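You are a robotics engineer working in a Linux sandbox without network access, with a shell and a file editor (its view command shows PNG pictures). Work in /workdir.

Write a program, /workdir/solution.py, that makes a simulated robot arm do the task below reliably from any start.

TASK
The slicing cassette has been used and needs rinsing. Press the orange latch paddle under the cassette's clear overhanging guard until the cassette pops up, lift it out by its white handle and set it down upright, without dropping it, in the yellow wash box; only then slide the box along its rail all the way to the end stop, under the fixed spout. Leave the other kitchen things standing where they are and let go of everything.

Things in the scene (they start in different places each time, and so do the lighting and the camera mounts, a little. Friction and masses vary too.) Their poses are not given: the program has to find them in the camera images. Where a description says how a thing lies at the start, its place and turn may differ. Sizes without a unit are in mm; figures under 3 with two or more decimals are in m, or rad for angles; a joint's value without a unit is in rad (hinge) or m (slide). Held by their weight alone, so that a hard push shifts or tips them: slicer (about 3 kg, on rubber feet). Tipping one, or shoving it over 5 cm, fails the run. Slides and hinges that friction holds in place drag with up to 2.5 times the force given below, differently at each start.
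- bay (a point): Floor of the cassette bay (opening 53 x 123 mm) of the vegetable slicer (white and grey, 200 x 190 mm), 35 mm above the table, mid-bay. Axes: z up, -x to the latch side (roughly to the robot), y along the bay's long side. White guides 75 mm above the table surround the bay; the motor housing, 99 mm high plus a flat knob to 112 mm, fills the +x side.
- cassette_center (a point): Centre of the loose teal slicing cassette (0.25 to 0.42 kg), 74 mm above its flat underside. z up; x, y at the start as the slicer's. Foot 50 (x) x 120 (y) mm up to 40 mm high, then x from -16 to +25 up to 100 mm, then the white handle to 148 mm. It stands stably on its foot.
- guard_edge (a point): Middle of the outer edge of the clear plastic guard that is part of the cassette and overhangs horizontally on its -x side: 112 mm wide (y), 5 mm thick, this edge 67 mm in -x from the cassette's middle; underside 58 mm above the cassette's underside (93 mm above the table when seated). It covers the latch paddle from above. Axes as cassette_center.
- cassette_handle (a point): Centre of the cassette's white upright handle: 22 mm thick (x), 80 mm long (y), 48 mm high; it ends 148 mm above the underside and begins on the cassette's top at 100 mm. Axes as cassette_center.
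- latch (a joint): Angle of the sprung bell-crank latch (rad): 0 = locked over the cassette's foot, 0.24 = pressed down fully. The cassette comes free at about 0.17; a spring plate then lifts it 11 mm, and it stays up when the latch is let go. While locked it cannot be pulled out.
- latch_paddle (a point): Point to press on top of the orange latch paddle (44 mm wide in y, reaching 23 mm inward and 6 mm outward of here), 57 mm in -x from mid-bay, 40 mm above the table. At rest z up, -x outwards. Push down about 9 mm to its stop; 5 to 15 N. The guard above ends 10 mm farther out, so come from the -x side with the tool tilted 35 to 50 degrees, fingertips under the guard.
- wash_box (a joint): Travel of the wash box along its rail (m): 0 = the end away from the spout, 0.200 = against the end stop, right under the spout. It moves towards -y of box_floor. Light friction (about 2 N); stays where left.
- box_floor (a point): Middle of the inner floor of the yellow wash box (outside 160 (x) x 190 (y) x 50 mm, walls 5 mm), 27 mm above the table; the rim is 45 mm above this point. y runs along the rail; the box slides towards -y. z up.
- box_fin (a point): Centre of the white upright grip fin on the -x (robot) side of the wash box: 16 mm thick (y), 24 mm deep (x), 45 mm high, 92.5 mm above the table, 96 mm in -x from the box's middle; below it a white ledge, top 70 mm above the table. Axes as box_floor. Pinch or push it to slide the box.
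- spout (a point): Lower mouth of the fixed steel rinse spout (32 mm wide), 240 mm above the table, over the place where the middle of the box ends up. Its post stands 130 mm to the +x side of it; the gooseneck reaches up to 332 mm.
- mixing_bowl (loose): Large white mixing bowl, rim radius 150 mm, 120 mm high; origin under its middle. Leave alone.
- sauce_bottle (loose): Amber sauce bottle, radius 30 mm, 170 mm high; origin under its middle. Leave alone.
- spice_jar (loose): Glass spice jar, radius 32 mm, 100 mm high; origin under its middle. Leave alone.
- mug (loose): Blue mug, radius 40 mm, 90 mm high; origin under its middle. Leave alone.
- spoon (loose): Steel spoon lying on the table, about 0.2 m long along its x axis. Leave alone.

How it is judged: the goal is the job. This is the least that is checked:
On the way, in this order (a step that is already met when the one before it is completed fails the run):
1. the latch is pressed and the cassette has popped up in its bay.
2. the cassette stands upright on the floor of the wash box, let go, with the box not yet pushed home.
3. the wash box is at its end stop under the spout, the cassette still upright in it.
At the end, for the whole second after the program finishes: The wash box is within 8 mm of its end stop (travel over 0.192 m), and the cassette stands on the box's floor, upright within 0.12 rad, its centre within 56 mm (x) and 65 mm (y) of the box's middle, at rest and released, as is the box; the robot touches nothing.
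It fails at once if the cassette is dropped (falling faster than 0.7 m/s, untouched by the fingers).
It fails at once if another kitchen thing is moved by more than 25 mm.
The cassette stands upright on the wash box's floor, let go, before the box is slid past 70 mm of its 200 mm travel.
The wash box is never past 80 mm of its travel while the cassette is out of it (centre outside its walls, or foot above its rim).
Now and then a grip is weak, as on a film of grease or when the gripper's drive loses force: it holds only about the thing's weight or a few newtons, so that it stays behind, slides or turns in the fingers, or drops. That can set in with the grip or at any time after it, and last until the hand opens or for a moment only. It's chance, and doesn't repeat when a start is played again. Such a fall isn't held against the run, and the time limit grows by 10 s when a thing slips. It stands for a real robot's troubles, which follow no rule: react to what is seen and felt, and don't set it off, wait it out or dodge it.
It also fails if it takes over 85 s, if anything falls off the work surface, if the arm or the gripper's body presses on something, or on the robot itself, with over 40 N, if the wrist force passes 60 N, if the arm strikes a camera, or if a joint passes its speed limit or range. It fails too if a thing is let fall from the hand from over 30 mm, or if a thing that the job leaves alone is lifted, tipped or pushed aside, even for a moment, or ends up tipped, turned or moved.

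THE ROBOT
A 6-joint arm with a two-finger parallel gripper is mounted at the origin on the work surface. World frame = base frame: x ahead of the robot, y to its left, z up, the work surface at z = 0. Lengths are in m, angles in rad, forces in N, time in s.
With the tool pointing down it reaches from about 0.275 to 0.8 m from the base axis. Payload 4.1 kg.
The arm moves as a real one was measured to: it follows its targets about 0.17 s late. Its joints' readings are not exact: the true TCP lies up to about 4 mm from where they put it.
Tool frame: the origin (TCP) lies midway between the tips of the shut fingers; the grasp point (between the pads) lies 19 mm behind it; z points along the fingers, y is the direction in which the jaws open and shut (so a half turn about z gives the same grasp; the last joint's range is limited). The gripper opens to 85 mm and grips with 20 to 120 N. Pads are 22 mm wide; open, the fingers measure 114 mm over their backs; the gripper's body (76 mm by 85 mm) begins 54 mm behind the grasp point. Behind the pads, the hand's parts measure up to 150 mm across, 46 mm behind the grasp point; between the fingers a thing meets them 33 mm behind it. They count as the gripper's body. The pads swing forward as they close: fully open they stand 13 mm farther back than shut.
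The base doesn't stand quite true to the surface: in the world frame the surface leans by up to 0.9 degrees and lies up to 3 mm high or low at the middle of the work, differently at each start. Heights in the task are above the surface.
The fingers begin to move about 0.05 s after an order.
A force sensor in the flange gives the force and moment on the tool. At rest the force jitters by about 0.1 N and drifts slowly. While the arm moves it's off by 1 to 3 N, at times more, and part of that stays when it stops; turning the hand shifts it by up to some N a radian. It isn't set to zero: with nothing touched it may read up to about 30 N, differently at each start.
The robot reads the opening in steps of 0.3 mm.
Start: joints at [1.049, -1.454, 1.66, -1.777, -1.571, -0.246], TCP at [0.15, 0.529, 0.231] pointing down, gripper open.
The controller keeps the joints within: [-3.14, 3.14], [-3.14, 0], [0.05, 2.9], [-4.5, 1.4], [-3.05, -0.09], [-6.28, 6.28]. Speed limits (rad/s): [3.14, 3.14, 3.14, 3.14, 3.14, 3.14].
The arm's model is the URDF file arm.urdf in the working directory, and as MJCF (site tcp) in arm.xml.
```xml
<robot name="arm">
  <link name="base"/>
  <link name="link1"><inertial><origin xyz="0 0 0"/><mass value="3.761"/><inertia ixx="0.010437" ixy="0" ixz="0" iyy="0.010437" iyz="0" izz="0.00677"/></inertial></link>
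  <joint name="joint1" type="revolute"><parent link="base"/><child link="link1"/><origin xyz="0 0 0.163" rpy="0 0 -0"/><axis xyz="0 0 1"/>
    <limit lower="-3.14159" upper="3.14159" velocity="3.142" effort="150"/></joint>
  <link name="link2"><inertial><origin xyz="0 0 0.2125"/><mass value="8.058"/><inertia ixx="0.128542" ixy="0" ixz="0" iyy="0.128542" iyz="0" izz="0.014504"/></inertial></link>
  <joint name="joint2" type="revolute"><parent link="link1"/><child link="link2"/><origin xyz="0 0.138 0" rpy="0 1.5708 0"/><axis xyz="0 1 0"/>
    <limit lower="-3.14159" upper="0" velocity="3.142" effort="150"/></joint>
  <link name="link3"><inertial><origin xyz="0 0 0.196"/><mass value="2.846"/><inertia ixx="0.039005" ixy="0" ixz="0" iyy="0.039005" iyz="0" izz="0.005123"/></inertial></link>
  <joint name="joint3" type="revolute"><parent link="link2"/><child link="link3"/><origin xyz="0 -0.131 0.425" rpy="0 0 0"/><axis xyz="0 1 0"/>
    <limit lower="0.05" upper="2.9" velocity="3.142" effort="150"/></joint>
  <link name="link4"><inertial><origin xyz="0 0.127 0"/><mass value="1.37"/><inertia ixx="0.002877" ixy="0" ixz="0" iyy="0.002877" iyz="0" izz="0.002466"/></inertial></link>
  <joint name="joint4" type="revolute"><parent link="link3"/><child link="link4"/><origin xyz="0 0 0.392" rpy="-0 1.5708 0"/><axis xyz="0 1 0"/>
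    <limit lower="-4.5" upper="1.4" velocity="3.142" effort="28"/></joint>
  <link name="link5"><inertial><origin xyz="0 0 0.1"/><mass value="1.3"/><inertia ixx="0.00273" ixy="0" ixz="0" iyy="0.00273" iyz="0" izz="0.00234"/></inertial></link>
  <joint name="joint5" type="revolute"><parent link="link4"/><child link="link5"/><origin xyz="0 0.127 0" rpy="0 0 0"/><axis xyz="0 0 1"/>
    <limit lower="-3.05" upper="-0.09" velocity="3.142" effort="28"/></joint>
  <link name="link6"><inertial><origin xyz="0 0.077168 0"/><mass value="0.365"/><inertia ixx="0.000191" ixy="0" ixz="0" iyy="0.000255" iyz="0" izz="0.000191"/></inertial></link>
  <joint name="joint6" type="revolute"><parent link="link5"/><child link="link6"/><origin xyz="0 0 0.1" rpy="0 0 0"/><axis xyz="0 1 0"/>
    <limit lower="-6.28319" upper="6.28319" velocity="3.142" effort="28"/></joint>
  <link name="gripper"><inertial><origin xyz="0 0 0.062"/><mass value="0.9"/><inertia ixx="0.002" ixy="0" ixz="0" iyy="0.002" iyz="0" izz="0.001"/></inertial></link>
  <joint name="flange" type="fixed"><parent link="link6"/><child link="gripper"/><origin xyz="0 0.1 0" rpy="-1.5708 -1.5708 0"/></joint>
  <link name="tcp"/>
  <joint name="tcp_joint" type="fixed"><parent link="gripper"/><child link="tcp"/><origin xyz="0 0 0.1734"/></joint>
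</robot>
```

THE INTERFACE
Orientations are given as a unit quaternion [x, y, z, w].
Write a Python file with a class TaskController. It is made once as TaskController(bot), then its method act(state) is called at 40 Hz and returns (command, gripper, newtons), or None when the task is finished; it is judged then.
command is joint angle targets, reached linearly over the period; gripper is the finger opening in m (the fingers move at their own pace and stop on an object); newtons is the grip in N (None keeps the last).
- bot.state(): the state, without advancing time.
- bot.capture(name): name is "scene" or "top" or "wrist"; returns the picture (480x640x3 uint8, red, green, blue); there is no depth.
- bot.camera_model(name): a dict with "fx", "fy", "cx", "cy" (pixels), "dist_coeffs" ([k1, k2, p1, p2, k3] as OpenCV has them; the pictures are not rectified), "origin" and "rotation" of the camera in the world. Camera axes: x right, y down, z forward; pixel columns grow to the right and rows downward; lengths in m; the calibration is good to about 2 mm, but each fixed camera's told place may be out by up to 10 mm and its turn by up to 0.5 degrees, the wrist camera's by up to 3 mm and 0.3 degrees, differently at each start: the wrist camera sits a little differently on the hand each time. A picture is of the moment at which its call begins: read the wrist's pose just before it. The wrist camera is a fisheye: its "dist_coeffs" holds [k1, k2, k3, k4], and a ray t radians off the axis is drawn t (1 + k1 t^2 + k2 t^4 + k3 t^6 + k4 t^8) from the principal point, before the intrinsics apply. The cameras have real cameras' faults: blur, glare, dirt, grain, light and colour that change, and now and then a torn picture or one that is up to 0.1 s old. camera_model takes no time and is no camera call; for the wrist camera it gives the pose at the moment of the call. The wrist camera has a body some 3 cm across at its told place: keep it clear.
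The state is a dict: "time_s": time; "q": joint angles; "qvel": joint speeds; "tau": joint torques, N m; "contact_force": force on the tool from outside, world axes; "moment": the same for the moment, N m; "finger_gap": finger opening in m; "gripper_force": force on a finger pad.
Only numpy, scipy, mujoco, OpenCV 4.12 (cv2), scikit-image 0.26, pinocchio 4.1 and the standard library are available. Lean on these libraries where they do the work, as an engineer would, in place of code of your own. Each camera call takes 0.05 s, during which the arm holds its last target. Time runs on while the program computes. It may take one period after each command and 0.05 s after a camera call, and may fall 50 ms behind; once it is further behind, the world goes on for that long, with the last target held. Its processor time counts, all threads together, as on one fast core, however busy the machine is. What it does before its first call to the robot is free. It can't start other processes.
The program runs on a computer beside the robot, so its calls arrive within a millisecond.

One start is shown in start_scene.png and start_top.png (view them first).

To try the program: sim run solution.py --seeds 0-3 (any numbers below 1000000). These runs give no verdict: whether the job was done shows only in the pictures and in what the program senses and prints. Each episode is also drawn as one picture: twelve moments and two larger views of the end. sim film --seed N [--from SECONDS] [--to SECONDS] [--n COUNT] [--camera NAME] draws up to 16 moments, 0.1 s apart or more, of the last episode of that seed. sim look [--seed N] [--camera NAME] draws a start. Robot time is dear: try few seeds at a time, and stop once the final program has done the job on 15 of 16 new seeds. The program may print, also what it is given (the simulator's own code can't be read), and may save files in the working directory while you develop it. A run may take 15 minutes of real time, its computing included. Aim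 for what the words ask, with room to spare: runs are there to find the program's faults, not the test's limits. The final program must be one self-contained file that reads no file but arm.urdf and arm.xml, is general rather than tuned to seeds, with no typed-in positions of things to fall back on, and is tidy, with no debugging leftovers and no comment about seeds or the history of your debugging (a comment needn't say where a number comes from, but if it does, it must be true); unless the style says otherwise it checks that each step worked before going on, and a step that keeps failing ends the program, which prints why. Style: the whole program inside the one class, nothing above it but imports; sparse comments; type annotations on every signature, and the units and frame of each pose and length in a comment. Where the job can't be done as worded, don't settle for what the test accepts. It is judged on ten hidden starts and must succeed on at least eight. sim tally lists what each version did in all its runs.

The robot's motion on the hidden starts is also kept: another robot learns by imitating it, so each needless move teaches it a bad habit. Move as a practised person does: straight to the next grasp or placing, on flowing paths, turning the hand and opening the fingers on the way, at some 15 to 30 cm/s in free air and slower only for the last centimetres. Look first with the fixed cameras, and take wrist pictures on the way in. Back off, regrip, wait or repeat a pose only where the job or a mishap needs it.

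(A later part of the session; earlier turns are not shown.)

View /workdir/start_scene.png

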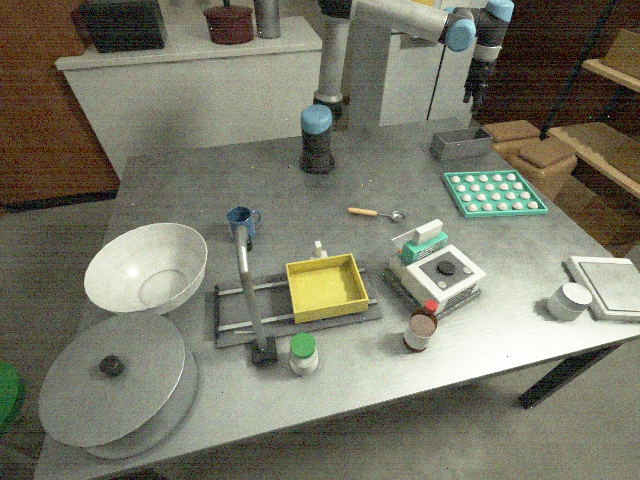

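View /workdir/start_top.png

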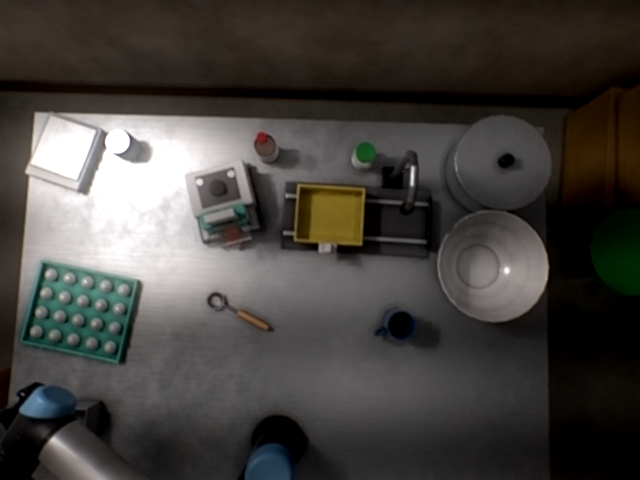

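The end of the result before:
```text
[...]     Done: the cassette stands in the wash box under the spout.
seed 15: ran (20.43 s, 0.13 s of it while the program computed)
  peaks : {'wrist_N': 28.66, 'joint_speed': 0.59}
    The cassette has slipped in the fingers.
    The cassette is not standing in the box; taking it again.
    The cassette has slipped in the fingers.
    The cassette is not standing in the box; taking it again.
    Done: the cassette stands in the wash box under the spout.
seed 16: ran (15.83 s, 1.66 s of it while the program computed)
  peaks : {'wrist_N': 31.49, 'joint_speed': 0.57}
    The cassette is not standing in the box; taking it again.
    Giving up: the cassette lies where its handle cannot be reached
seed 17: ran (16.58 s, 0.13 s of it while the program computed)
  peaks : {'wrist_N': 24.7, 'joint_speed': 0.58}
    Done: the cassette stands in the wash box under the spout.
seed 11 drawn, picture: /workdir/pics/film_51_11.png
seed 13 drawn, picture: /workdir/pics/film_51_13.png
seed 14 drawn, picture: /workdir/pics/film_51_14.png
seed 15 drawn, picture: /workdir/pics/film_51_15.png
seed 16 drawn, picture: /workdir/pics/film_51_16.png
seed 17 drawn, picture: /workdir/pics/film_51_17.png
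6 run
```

```bash
cd /workdir; OMP_NUM_THREADS=1 python3 dev/t6.py 8 9 10 12 13 14 16; python3 dev/show.py 15 f | sed -n 15,45p; python3 dev/show.py 15 l 7 12 4;  python3 dev/show.py 11 f | tail -8
```

View /workdir/dev/a.png

```text
8 [565.6 136.3  54.2] [ 82.8 -42.5 -44.4] 0.97 in slicer [ -80.6 -155.3   58.1] [ 76.1 -58.9 -60.5]
    the cassette lies where its handle cannot be reached
9 [556.3 203.4  10.5] [ -5.7 -51.8 -10.3] 0.84 in slicer [-87.6 -78.1  16.5] [-16.4 -50.2 -32.4]
    [ -0.   0. 116.] [ 127.3 -127.3   -0. ] [-0.  0. -1.] [ 8.  5. 27.] [0. 0. 0.]
10 [624.1 -49.8  66.1] [ -10.  -106.  -144.7] 0.67 in slicer [ -40.1 -209.7   70.1] [ 24.1  96.3 132.8]
    [  0.   8. 125.] [100.8 100.8 -41.8] [-0.   -0.71 -0.71] [ 8.  5. 27.] [ 0.  0. 90.]
12 [645.9 187.6  61.1] [-84.6  -0.3  -2.3] 0.88 in slicer [  83.6 -232.2   65.2] [-84.5   3.3  -5.4]
    [ -0.  -14.4 126.8] [-90.7  90.7  52.4] [ 0.    0.87 -0.5 ] [ 8.  5. 27.] [ -0.  -0. -90.]
13 [552.8 258.2 143.5] [-139.4  -14.1   14.1] 0.57 in slicer [ -7.1 -63.9 143.9] [-139.6   -5.9   11.2]
    the cassette lies where its handle cannot be reached
14 [597.1  21.5   1.1] [-5.2  0.4  2.1] 0.91 in slicer [ -88.8 -186.6    8.6] [ -5.1   1.8 -20.6]
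    [  0.  -0. 116.] [ 127.3 -127.3    0. ] [ 0. -0. -1.] [ 8.  5. 27.] [0. 0. 0.]
16 [540.8 -86.1 145. ] [-173.4  -23.3   14.7] 0.51 in slicer [-136.  -225.7  146.2] [-172.2   16.    12.3]
    the cassette lies where its handle cannot be reached
10 wrist 6.76 v=110 cassette [654.2 262.4  44.7] [0.5 0.2 2.3] 0.77 inhand [ -5.4   3.9 146. ]
11 wrist 7.73 v=105 cassette [656.  263.1  48.5] [0.9 1.  2. ] 0.72 inhand [ -3.7   0.6 117.9]
12 wrist 7.81 v=131 cassette [656.6 262.9  51.1] [0.9 1.  2. ] 0.79 inhand [ -4.2   0.9 124.4]
13 wrist 8.03 v= 76 cassette [656.4 263.4  50.9] [1.1 1.1 2. ] 0.80 inhand [ -4.2   1.1 131.5]
14 wrist 8.26 v= 24 cassette [655.3 263.6  46.6] [1.  0.4 2.3] 0.88 inhand [ -1.5   0.7 133.6]
14 wrist 8.26 v= 24 cassette [655.2 263.6  45.7] [0.9 0.4 2.3] 0.90 inhand [ -1.4   0.4 134.5]
15 wrist 8.48 v=  9 cassette [655.3 263.6  45.8] [0.9 0.4 2.5] 0.89 inhand [ -1.3   0.5 136. ]
16 wrist 8.63 v= 36 cassette [655.3 263.5  46. ] [1.  0.3 2.4] 0.87 inhand [ -1.1   0.6 132.5]
17 wrist 8.78 v= 52 cassette [655.5 263.4  46.2] [1.  0.3 2.4] 0.82 inhand [ -0.9   0.6 125.2]
18 wrist 9.76 v=101 cassette [655.8 263.9  47.5] [1.1 0.7 2.4] 0.81 inhand [ -1.4   0.2 119.9]
19 wrist 9.83 v=127 cassette [655.8 264.1  48.5] [1.2 0.7 2.5] 0.85 inhand [ -1.5   0.4 127.9]
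20 wrist 10.06 v= 69 cassette [657.5 263.5  48.7] [1.3 1.  2.5] 0.76 inhand [ -3.9   1.6 134.8]
21 wrist 10.28 v= 23 cassette [656.  263.9  46.7] [1.1 0.3 2.4] 0.90 inhand [ -0.9   0.5 134.6]
21 wrist 10.28 v= 23 cassette [655.8 263.6  45.7] [0.8 0.4 2.3] 0.90 inhand [ -0.8   0.2 135.6]
22 wrist 10.51 v=  9 cassette [656.  263.8  46.9] [1.1 0.3 2.4] 0.87 inhand [ -0.7   0.7 136.1]
23 wrist 10.66 v= 35 cassette [656.1 263.8  47. ] [1.1 0.3 2.4] 0.91 inhand [ -0.6   0.5 132.5]
24 wrist 10.81 v= 53 cassette [656.2 263.8  46.4] [1.1 0.3 2.4] 0.79 inhand [ -0.6   0.5 126. ]
25 wrist 11.78 v=101 cassette [657.  263.3  58.3] [1.  1.1 2.4] 0.65 inhand [ -3.1   0.3 109. ]
26 wrist 12.48 v=166 box [673.7 -34.6  -4.2] [0.1 0.  5. ] 0.97 
26 wrist 12.48 v=166 cassette [660.4 235.9 117.8] [1.1 0.9 2.7] 0.72 inhand [ -3.5   0.5 107.8]
27 wrist 12.78 v=278 box [674.2 -36.6  -5.1] [ 0.1 -0.   4.8] 0.87 
27 wrist 12.78 v=278 cassette [666.6 166.7 117.3] [0.6 0.9 3.4] 0.70 inhand [ -3.2   0.5 108.8]
28 wrist 13.08 v=285 box [674.7 -34.9  -4.2] [0.1 0.  4.8] 0.90 
28 wrist 13.08 v=285 cassette [674.4  80.2 117.3] [0.5 0.8 4.2] 0.78 inhand [ -3.2   0.3 108.8]
29 wrist 14.51 v=  5 cassette [685.6 -28.   23.8] [1.1 0.5 5.3] 0.87 inhand [ -4.9   1.  110.1]
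29 wrist 14.51 v=  5 cassette [650.1 264.5  44.4] [ 0.1 -0.3  1.1] 0.00 inhand [  26.2 -294.5   89.9]
30 wrist 15.73 v=188 box [674.1 -33.4  -2.4] [ 0.2 -0.   4.6] 0.95 
30 wrist 15.73 v=188 cassette [685.8 -27.6  23.7] [1.4 0.  5.1] 0.76 inhand [-103.2   29.3  131.3]
31 wrist 19.08 v= 56 box [ 689.6 -203.9   -4.5] [0.2 0.  4.7] 0.96 
31 wrist 19.08 v= 56 cassette [ 702.4 -196.6   20.9] [ 1.5 -0.5  5.7] 0.76 inhand [-108.8   35.   109.7]
7.08 [  4.4  -1.8 159.7] v57 [-1.3 -4.8  0.2] 49.9 0 grasp
7.18 [  5.1  -2.4 156.1] v19 [-1.2 -5.3  0.1] 44.2 0 grasp
7.28 [  5.4  -2.6 155. ] v8 [-6.5 -5.4  4.3] 29.3 2 grasp
7.38 [  4.6  -2.5 154.5] v3 [-12.6  -6.1   5.4] 21.4 58 lift
7.48 [  4.5  -2.5 154.6] v2 [-11.   -5.6   0.7] 21.4 58 lift
7.58 [  4.2  -2.5 156.4] v41 [-11.3  -5.6  -2.4] 21.7 32 lift
7.68 [  4.8  -2.6 163.1] v88 [-7.1 -5.3 -0.9] 22.2 7 lift
7.88 [  5.4  -2.6 186.9] v135 [-2.8 -5.5 -0.2] 22.0 6 lift/wait
7.98 [  5.8  -2.5 188.3] v91 [-3.1 -5.   1.6] 21.7 9 lift/wait
8.13 [  5.1  -2.6 179.3] v22 [-3.1 -4.9  0.7] 22.0 7 release/wait
8.23 [  5.3  -2.5 181.1] v30 [-1.4 -5.1  0.7] 35.2 0 release/glance
8.38 [  5.4  -2.5 183.5] v5 [-1.7 -5.2  0.1] 49.9 0 grasp/wait
8.48 [  5.4  -2.5 183.4] v9 [-1.4 -5.4  0.5] 49.9 0 grasp/wait
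8.63 [  5.6  -2.5 180. ] v36 [-1.5 -4.7  0.7] 49.9 0 grasp/wait
8.78 [  5.8  -2.5 172.9] v52 [-1.7 -5.5  0.7] 49.9 0 grasp/wait
8.93 [  6.1  -2.5 164.7] v51 [-1.8 -5.4  0.2] 49.9 0 grasp/wait
9.03 [  6.3  -2.6 160.1] v38 [-1.5 -5.2  0.2] 49.9 0 grasp/wait
9.13 [  6.3  -2.7 157.2] v19 [-1.7 -5.   0.3] 49.9 0 grasp
9.23 [  6.4  -2.7 156. ] v6 [-1.4 -5.1  0.5] 40.4 0 grasp
9.33 [  6.2  -2.7 155.7] v6 [-9.2 -5.5  5. ] 25.5 3 grasp
9.43 [  5.6  -2.6 155.4] v0 [-12.5  -6.4   5.2] 21.4 58 lift
9.53 [  5.5  -2.6 155.7] v9 [-9.5 -5.6 -1.1] 21.4 58 lift
9.63 [  5.6  -2.7 158.7] v63 [-2.1 -5.1 -1.9] 23.8 0 lift
9.73 [  6.2  -2.7 166.5] v93 [-2.8 -5.  -1.3] 27.1 1 lift/glance
9.93 [  6.6  -2.6 190.3] v101 [-3.2 -5.4  2.2] 27.1 1 lift/wait
10.03 [  6.7  -2.6 187. ] v81 [-4.  -5.1  7.1] 19.5 59 lift/wait
10.18 [  6.3  -2.6 180.7] v6 [-2.6 -4.6  0.9] 22.2 2 release/wait
10.28 [  6.5  -2.6 182.9] v23 [-1.9 -5.1  0.6] 36.6 0 grasp/wait
10.43 [  6.6  -2.5 184.7] v3 [-1.6 -5.   0. ] 49.9 0 grasp/wait
10.58 [  6.7  -2.5 183.2] v23 [-1.3 -5.1  0.4] 49.9 0 grasp/wait
10.73 [  6.8  -2.6 177.7] v50 [-1.4 -4.8  0.5] 49.9 0 grasp/wait
10.88 [  6.9  -2.6 169.7] v58 [-1.5 -5.3  0.3] 49.9 0 grasp/wait
10.98 [  7.   -2.6 164.5] v48 [-1.8 -4.8  0.1] 49.9 0 grasp/wait
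11.08 [  7.1  -2.6 160.2] v35 [-1.5 -5.   0.3] 49.9 0 grasp/wait
11.18 [  7.1  -2.7 157.7] v15 [-1.7 -5.3  0.4] 49.9 0 grasp
11.28 [  7.1  -2.7 156.8] v4 [-1.6 -5.3  0.8] 36.9 0 grasp
11.38 [  6.8  -2.6 156.6] v44 [-17.9  -7.2   8.8] 22.0 38 grasp
11.48 [  6.3  -2.6 156.3] v0 [-12.2  -6.6   4.4] 21.4 58 lift
11.58 [  6.2  -2.6 156.9] v20 [-8.8 -5.8 -1. ] 21.4 58 lift
11.68 [  6.2  -2.7 160.8] v58 [-6.  -5.5 -6.4] 21.4 59 lift
11.78 [  6.4  -2.7 168.9] v101 [-4.7 -5.3 -6.1] 21.4 59 lift/wait
11.93 [  6.8  -2.7 186.9] v129 [-3.5 -5.3 -5.7] 21.4 59 lift/wait
14 wrist 9.24 v=275 box [ 582.8 -120.8   -6.9] [-0. -0. -0.] 0.75 
14 wrist 9.24 v=275 cassette [560.5 -25.4 109.6] [ 0.2  0.5 -0. ] 0.74 inhand [ -1.1   0.2 107.8]
15 wrist 10.39 v=  0 cassette [ 572.5 -115.4   22. ] [ 0.  -2.6 -0.1] 0.65 inhand [ 24.3  -0.4 157.2]
15 wrist 10.39 v=  0 cassette [487.8 191.4  35.6] [-0.4 -0.1 -0.4] 0.00 inhand [ 104.3 -307.7  141.9]
16 wrist 11.72 v=198 box [ 583.1 -119.3   -7.5] [ 0.1  0.  -0.1] 0.92 
16 wrist 11.72 v=198 cassette [ 568.4 -115.4   19.3] [ 0.1 -1.   0.5] 0.62 inhand [-75.9  28.8 135.9]
17 wrist 14.97 v= 55 box [ 584.5 -284.8   -6.8] [-0.   0.  -0.1] 0.96 
17 wrist 14.97 v= 55 cassette [ 570.5 -278.6   17.8] [-0.  -0.8  0.8] 0.64 inhand [-81.9  30.5 111.4]
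```

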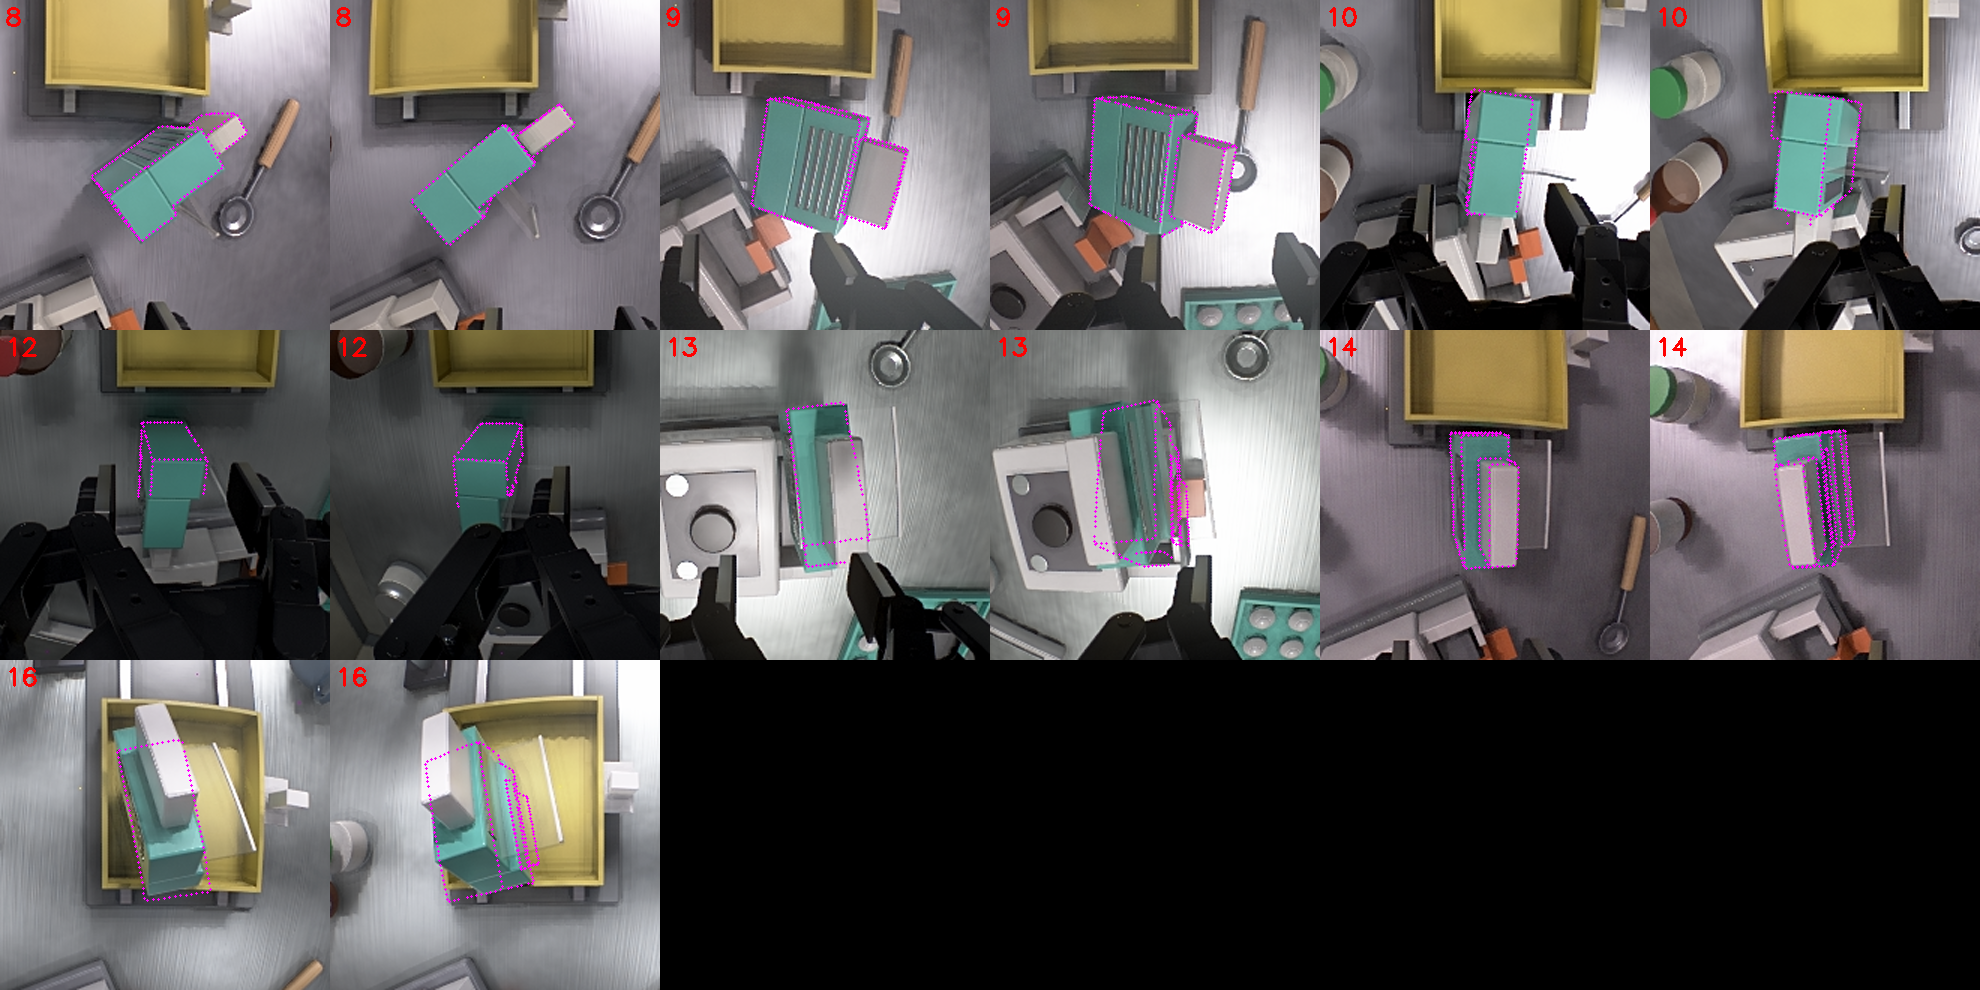

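```bash
cd /workdir; PYTHONPATH=dev python3 - <<'E'
from ed import *
func("fit_fallen",'''
    def fit_fallen(self, views: Sequence[SimpleNamespace], spot: np.ndarray) -> tuple[np.ndarray, float]:
        """As `fit`, for a cassette lying any way up near a world point (m)."""
        grid = np.mgrid[20:620:4, 20:460:4].reshape(2, -1).T
        samples, planes, offsets = [], [], []
        for view in views:
            eye, rays = view.frame[:3, 3], self.rays(view, grid)
            teal = self.tint(view, self.TEAL)[grid[:, 1], grid[:, 0]]
            level = eye + rays * (0.08 - eye[2]) / np.minimum(rays[:, 2:], -0.01)
            mine = (teal > 0.5) & (np.linalg.norm(level - spot, axis=1) < 0.22)
            if mine.sum() < 20:
                return self.cassette, 0.0
            bearing = np.median(rays[mine], axis=0)
            planes.append(np.cross(np.eye(3), bearing))
            offsets.append(planes[-1] @ eye)
            near = np.linalg.norm(rays - bearing, axis=1) < 0.42
            hidden = self.cast(view, rays[near], [*self.fixtures(), *view.hand])[0]
            samples.append((view, rays[near], hidden + 0.003, (teal[near] - 0.4) / (0.6 * mine.sum() * len(views))))
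        centre = np.linalg.lstsq(np.vstack(planes), np.hstack(offsets), rcond=None)[0]
        foot = self.pose((0, 0, -0.05))  # m, the cassette frame seen from the middle of its teal body

        def mismatch(pose: np.ndarray) -> float:
            total = 0.0
            for view, rays, hidden, reward in samples:
                depth, colour, _ = self.cast(view, rays, [(self.cassette_shape, pose)])
                total -= reward[(colour == self.TEAL) & (depth < hidden)].sum()
            return total

        def settle(start: np.ndarray) -> np.ndarray:
            simplex = np.vstack([np.zeros(6), np.diag([0.015] * 3 + [0.4] * 3)])
            best = minimize(lambda step: mismatch(self.stepped(start, step) @ foot), simplex[0],
                            method="Nelder-Mead", options={"initial_simplex": simplex, "maxfev": 120})
            return self.stepped(start, best.x)

        def ranked(starts: Sequence[np.ndarray]) -> list[np.ndarray]:
            return sorted(map(settle, starts), key=lambda pose: mismatch(pose @ foot))

        rough = ranked([self.pose(centre - (0, 0, 0.02), turn) for turn in Rotation.create_group("O").as_rotvec()])
        # The teal body is nearly symmetric, so the best ones are also tried turned over.
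        turned = [pose @ self.pose(turn=turn) for pose in rough[:4] for turn in np.pi * np.eye(3)]
        fits = []
        for pose in ranked(rough[:10] + turned)[:16]:
            pose, shares = pose @ foot, []
            for view, doubt in zip(2 * list(views), (0.005, 0.004, 0.002, 0.001)):
                pose, share = self.fit(view, self.cassette_shape, pose, [doubt] * 3 + [15 * doubt] * 3, self.fixtures())
                shares.append(share)
            sunk = -self.clearance(self.transform(pose, self.cassette_shape.points), self.fixtures())
            share = float(np.mean(shares[-2:]))
            fits.append((share - mismatch(pose) - 20 * max(abs(sunk) - 0.005, 0), pose, share))
        return max(fits, key=lambda fit: fit[0])[1:]
''')
rep("max(abs(sunk) - 0.005, 0)","max(sunk - 0.005, 0)")
E
python3 - <<'E'
s=open('/workdir/dev/t6.py').read()
s=s.replace("    try: g,t","""    why=Counter()
    def tr(f,e,a):
        if f.f_code.co_name!='reachable': return
        if e=='return': why[(f.f_lineno,f.f_locals['place'] is v.cassette,f.f_locals.get('room'))]+=1
        return tr
    sys.settrace(tr)
    try: g,t""").replace("    for w in ws:","    sys.settrace(None);print('   ',dict(why))\n    for w in ws:")
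open('/workdir/dev/t6.py','w').write(s)
E
time OMP_NUM_THREADS=1 python3 dev/t6.py 8 9 10 12 13 14 16; grep -n "return False" solution.py | tail -6
```

View /workdir/dev/a.png

```text
8 [565.3 136.4  53.9] [ 82.6 -42.2 -44.4] 0.98 in slicer [ -80.9 -155.    57.9] [ 75.9 -58.6 -60.5]
    the cassette lies where its handle cannot be reached
    {(462, True, None): 16, (468, True, 0.004): 8, (462, False, 0.065): 6, (468, False, 0.004): 2}
9 [556.1 203.   12. ] [ -5.9 -51.7 -10. ] 0.88 in slicer [-87.9 -78.4  18. ] [-16.5 -50.1 -32.1]
    [ -0.   0. 116.] [ 127.3 -127.3   -0. ] [-0.  0. -1.] [ 8.  5. 27.] [0. 0. 0.]
    {(469, False, 0.065): 1}
10 [620.6 -42.9  62.4] [-67.6   3.3  -3.9] 0.95 in slicer [ -41.3 -202.    66.3] [-66.9  13.6 -19.9]
    [ -0.   -2.2 122.4] [-110.4  110.4   29.6] [ 0.    0.5  -0.87] [ 8.  5. 27.] [ -0.  -0. -90.]
    {(468, False, 0.004): 4, (469, False, 0.065): 1}
12 [645.4 185.9  58.8] [-88.    1.1  -2. ] 0.78 in slicer [  83.  -233.9   63. ] [-87.8   4.8  -5. ]
    the cassette lies where its handle cannot be reached
    {(468, True, 0.004): 16, (462, True, None): 8, (468, False, 0.004): 2, (462, False, 0.065): 6}
13 [567.3 220.1  54.1] [-84.6  -7.9  13.1] 0.44 in slicer [   2.7 -103.3   54.5] [-84.7  -2.8   7.7]
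    the cassette lies where its handle cannot be reached
    {(468, True, 0.004): 32}
14 [597.3  21.5   0.1] [-5.2  0.3  2.1] 0.91 in slicer [ -88.6 -186.7    7.6] [ -5.1   1.8 -20.6]
    [  0.  -0. 116.] [ 127.3 -127.3    0. ] [ 0. -0. -1.] [ 8.  5. 27.] [0. 0. 0.]
    {(469, False, 0.065): 1}
16 [531.5 -74.9  49.2] [24.6  4.1 17.1] 0.91 in slicer [-139.  -211.3   50.4] [25.  -1.8 -8.4]
    [ -0.   -0.9 119.2] [ 119.3 -119.3   15.7] [-0.   -0.26 -0.97] [ 8.  5. 27.] [0. 0. 0.]
    {(469, False, 0.065): 1}
462:                    return False
464:                return False
468:                    return False
546:        """Move on until `remaining` s are left; halt and return False on a bump above `newtons`."""
551:                return False
577:        return False

real	0m12.647s
user	0m12.329s
sys	0m0.196s
```

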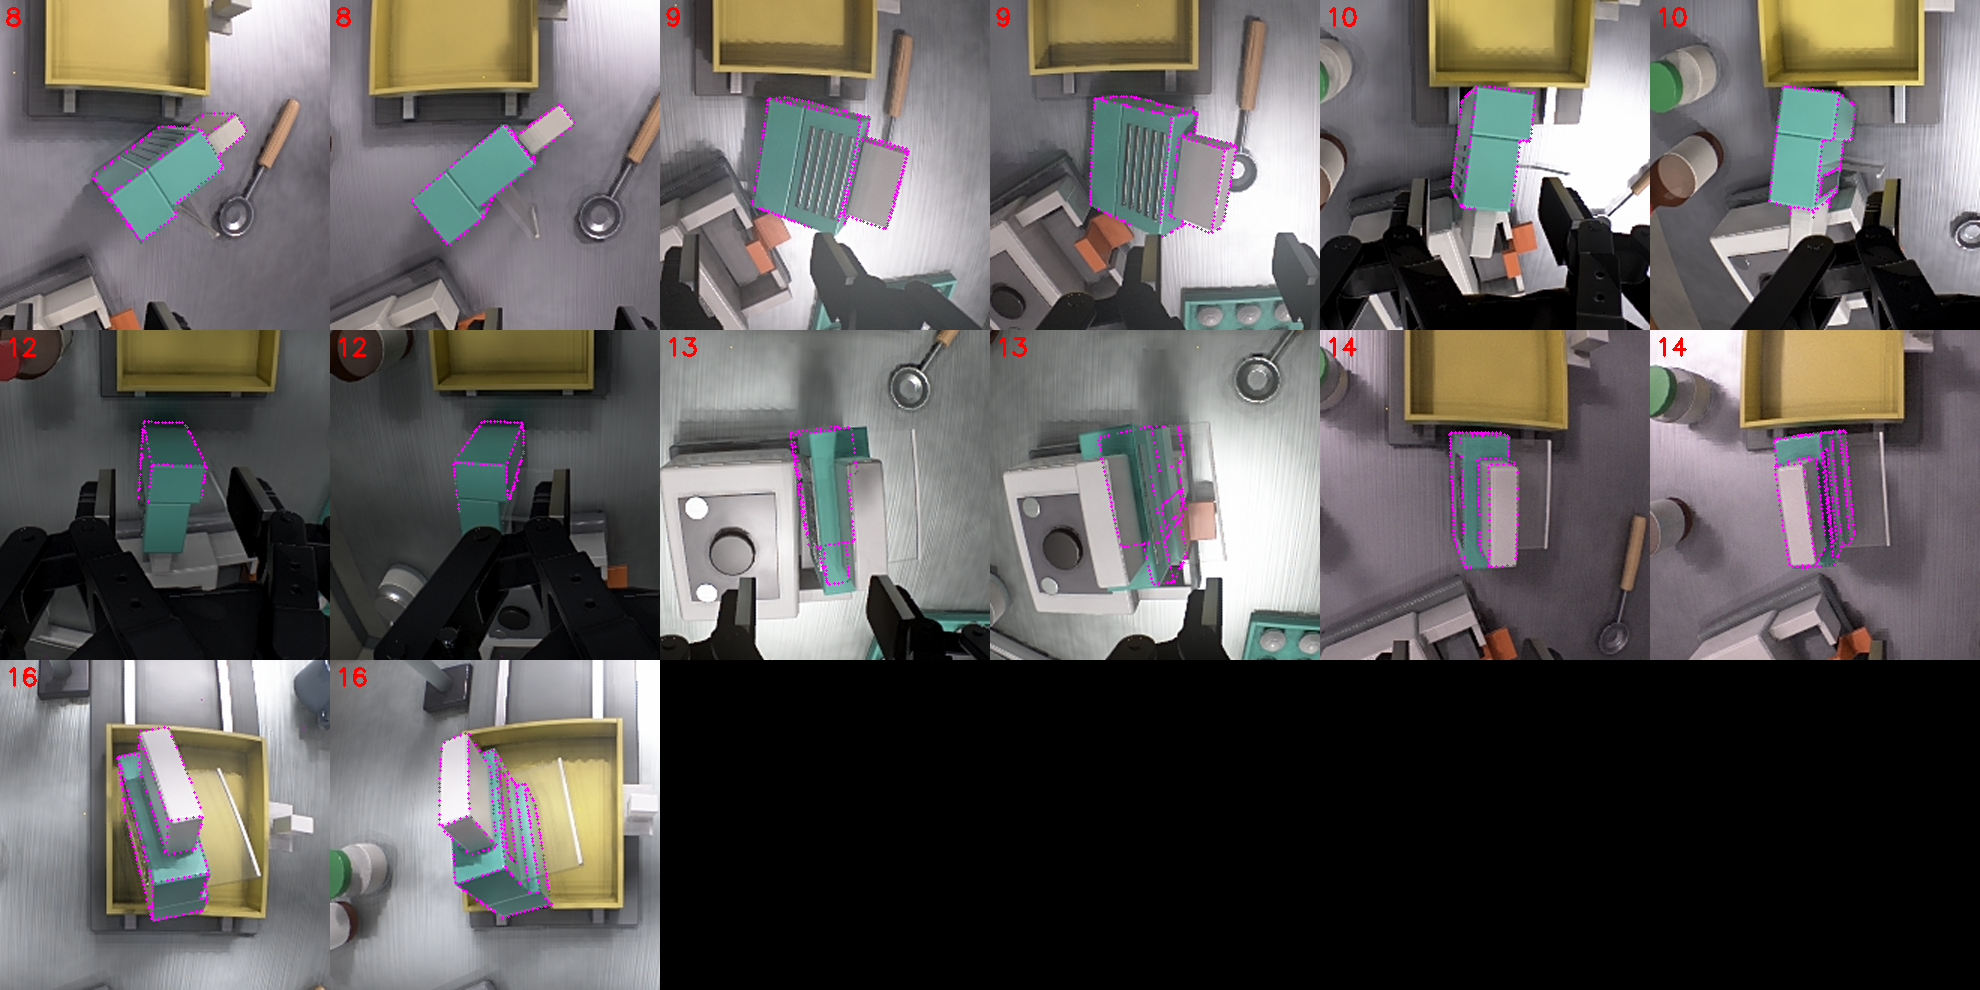

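```bash
cd /workdir; cat > dev/t7.py <<'E'
from u import *;from solution import TaskController as T
from collections import Counter
d=run(13);v=T(Fake(load(13)));list(v.survey())
c=Counter(f[0] for f in d['fits']);idx=sorted(i for i in c if c[i]>15)[:2];v.slicer=d['slicer']
ws=[getview(v,d,i) for i in idx];res=[]
for y in (-.01,-.03,-.05):
  for z in (.06,.08):
    for a in (-.25,0):
        p=v.slicer@v.pose((0,y,z),(a,0,0));q=[]
        for w,k in zip(ws*2,(.008,.005,.002,.001)): p,s=v.fit(w,v.cassette_shape,p,[k]*3+[15*k]*3,v.fixtures());q.append(s)
        res.append((q[-1]+q[-2],p))
q,p=max(res,key=lambda r:r[0]);print(q/2,ps(np.linalg.inv(v.slicer)@p),v.clearance(v.transform(p,v.cassette_shape.points),v.fixtures()))
ims=[draw(v,w,[(v.cassette_shape,p)],110,1.5) for w in ws]
for w in ws: w.raw=np.dstack([v.tint(w,v.TEAL)*255]*3).astype('u1');ims.append(draw(v,w,[(v.cassette_shape,p)],110,1.5))
sheet(ims,4)
E
python3 dev/t7.py; cp dev/a.png dev/b.png; sed -i "s/f.f_locals.get('room'))\]/f.f_locals.get('room'),int(np.abs(f.f_locals['joints']-v.model.jnt_range.T).min(0).argmin()))]/" dev/t6.py;  OMP_NUM_THREADS=1 python3 dev/t6.py 8 12
```

View /workdir/dev/b.png

```text
0.7971824686940966 [ -6.7 -45.3  80. ] [7.1 1.1 4.7] 0.0004085421277055523
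8 [565.3 136.4  53.9] [ 82.6 -42.2 -44.4] 0.98 in slicer [ -80.9 -155.    57.9] [ 75.9 -58.6 -60.5]
    the cassette lies where its handle cannot be reached
    {(462, True, None, 2): 16, (468, True, 0.004, 2): 8, (462, False, 0.065, 4): 2, (468, False, 0.004, 4): 2, (462, False, 0.065, 2): 4}
12 [645.4 185.9  58.8] [-88.    1.1  -2. ] 0.78 in slicer [  83.  -233.9   63. ] [-87.8   4.8  -5. ]
    the cassette lies where its handle cannot be reached
    {(468, True, 0.004, 1): 16, (462, True, None, 2): 8, (468, False, 0.004, 4): 2, (462, False, 0.065, 2): 2, (462, False, 0.065, 3): 2, (462, False, 0.065, 4): 2}
```

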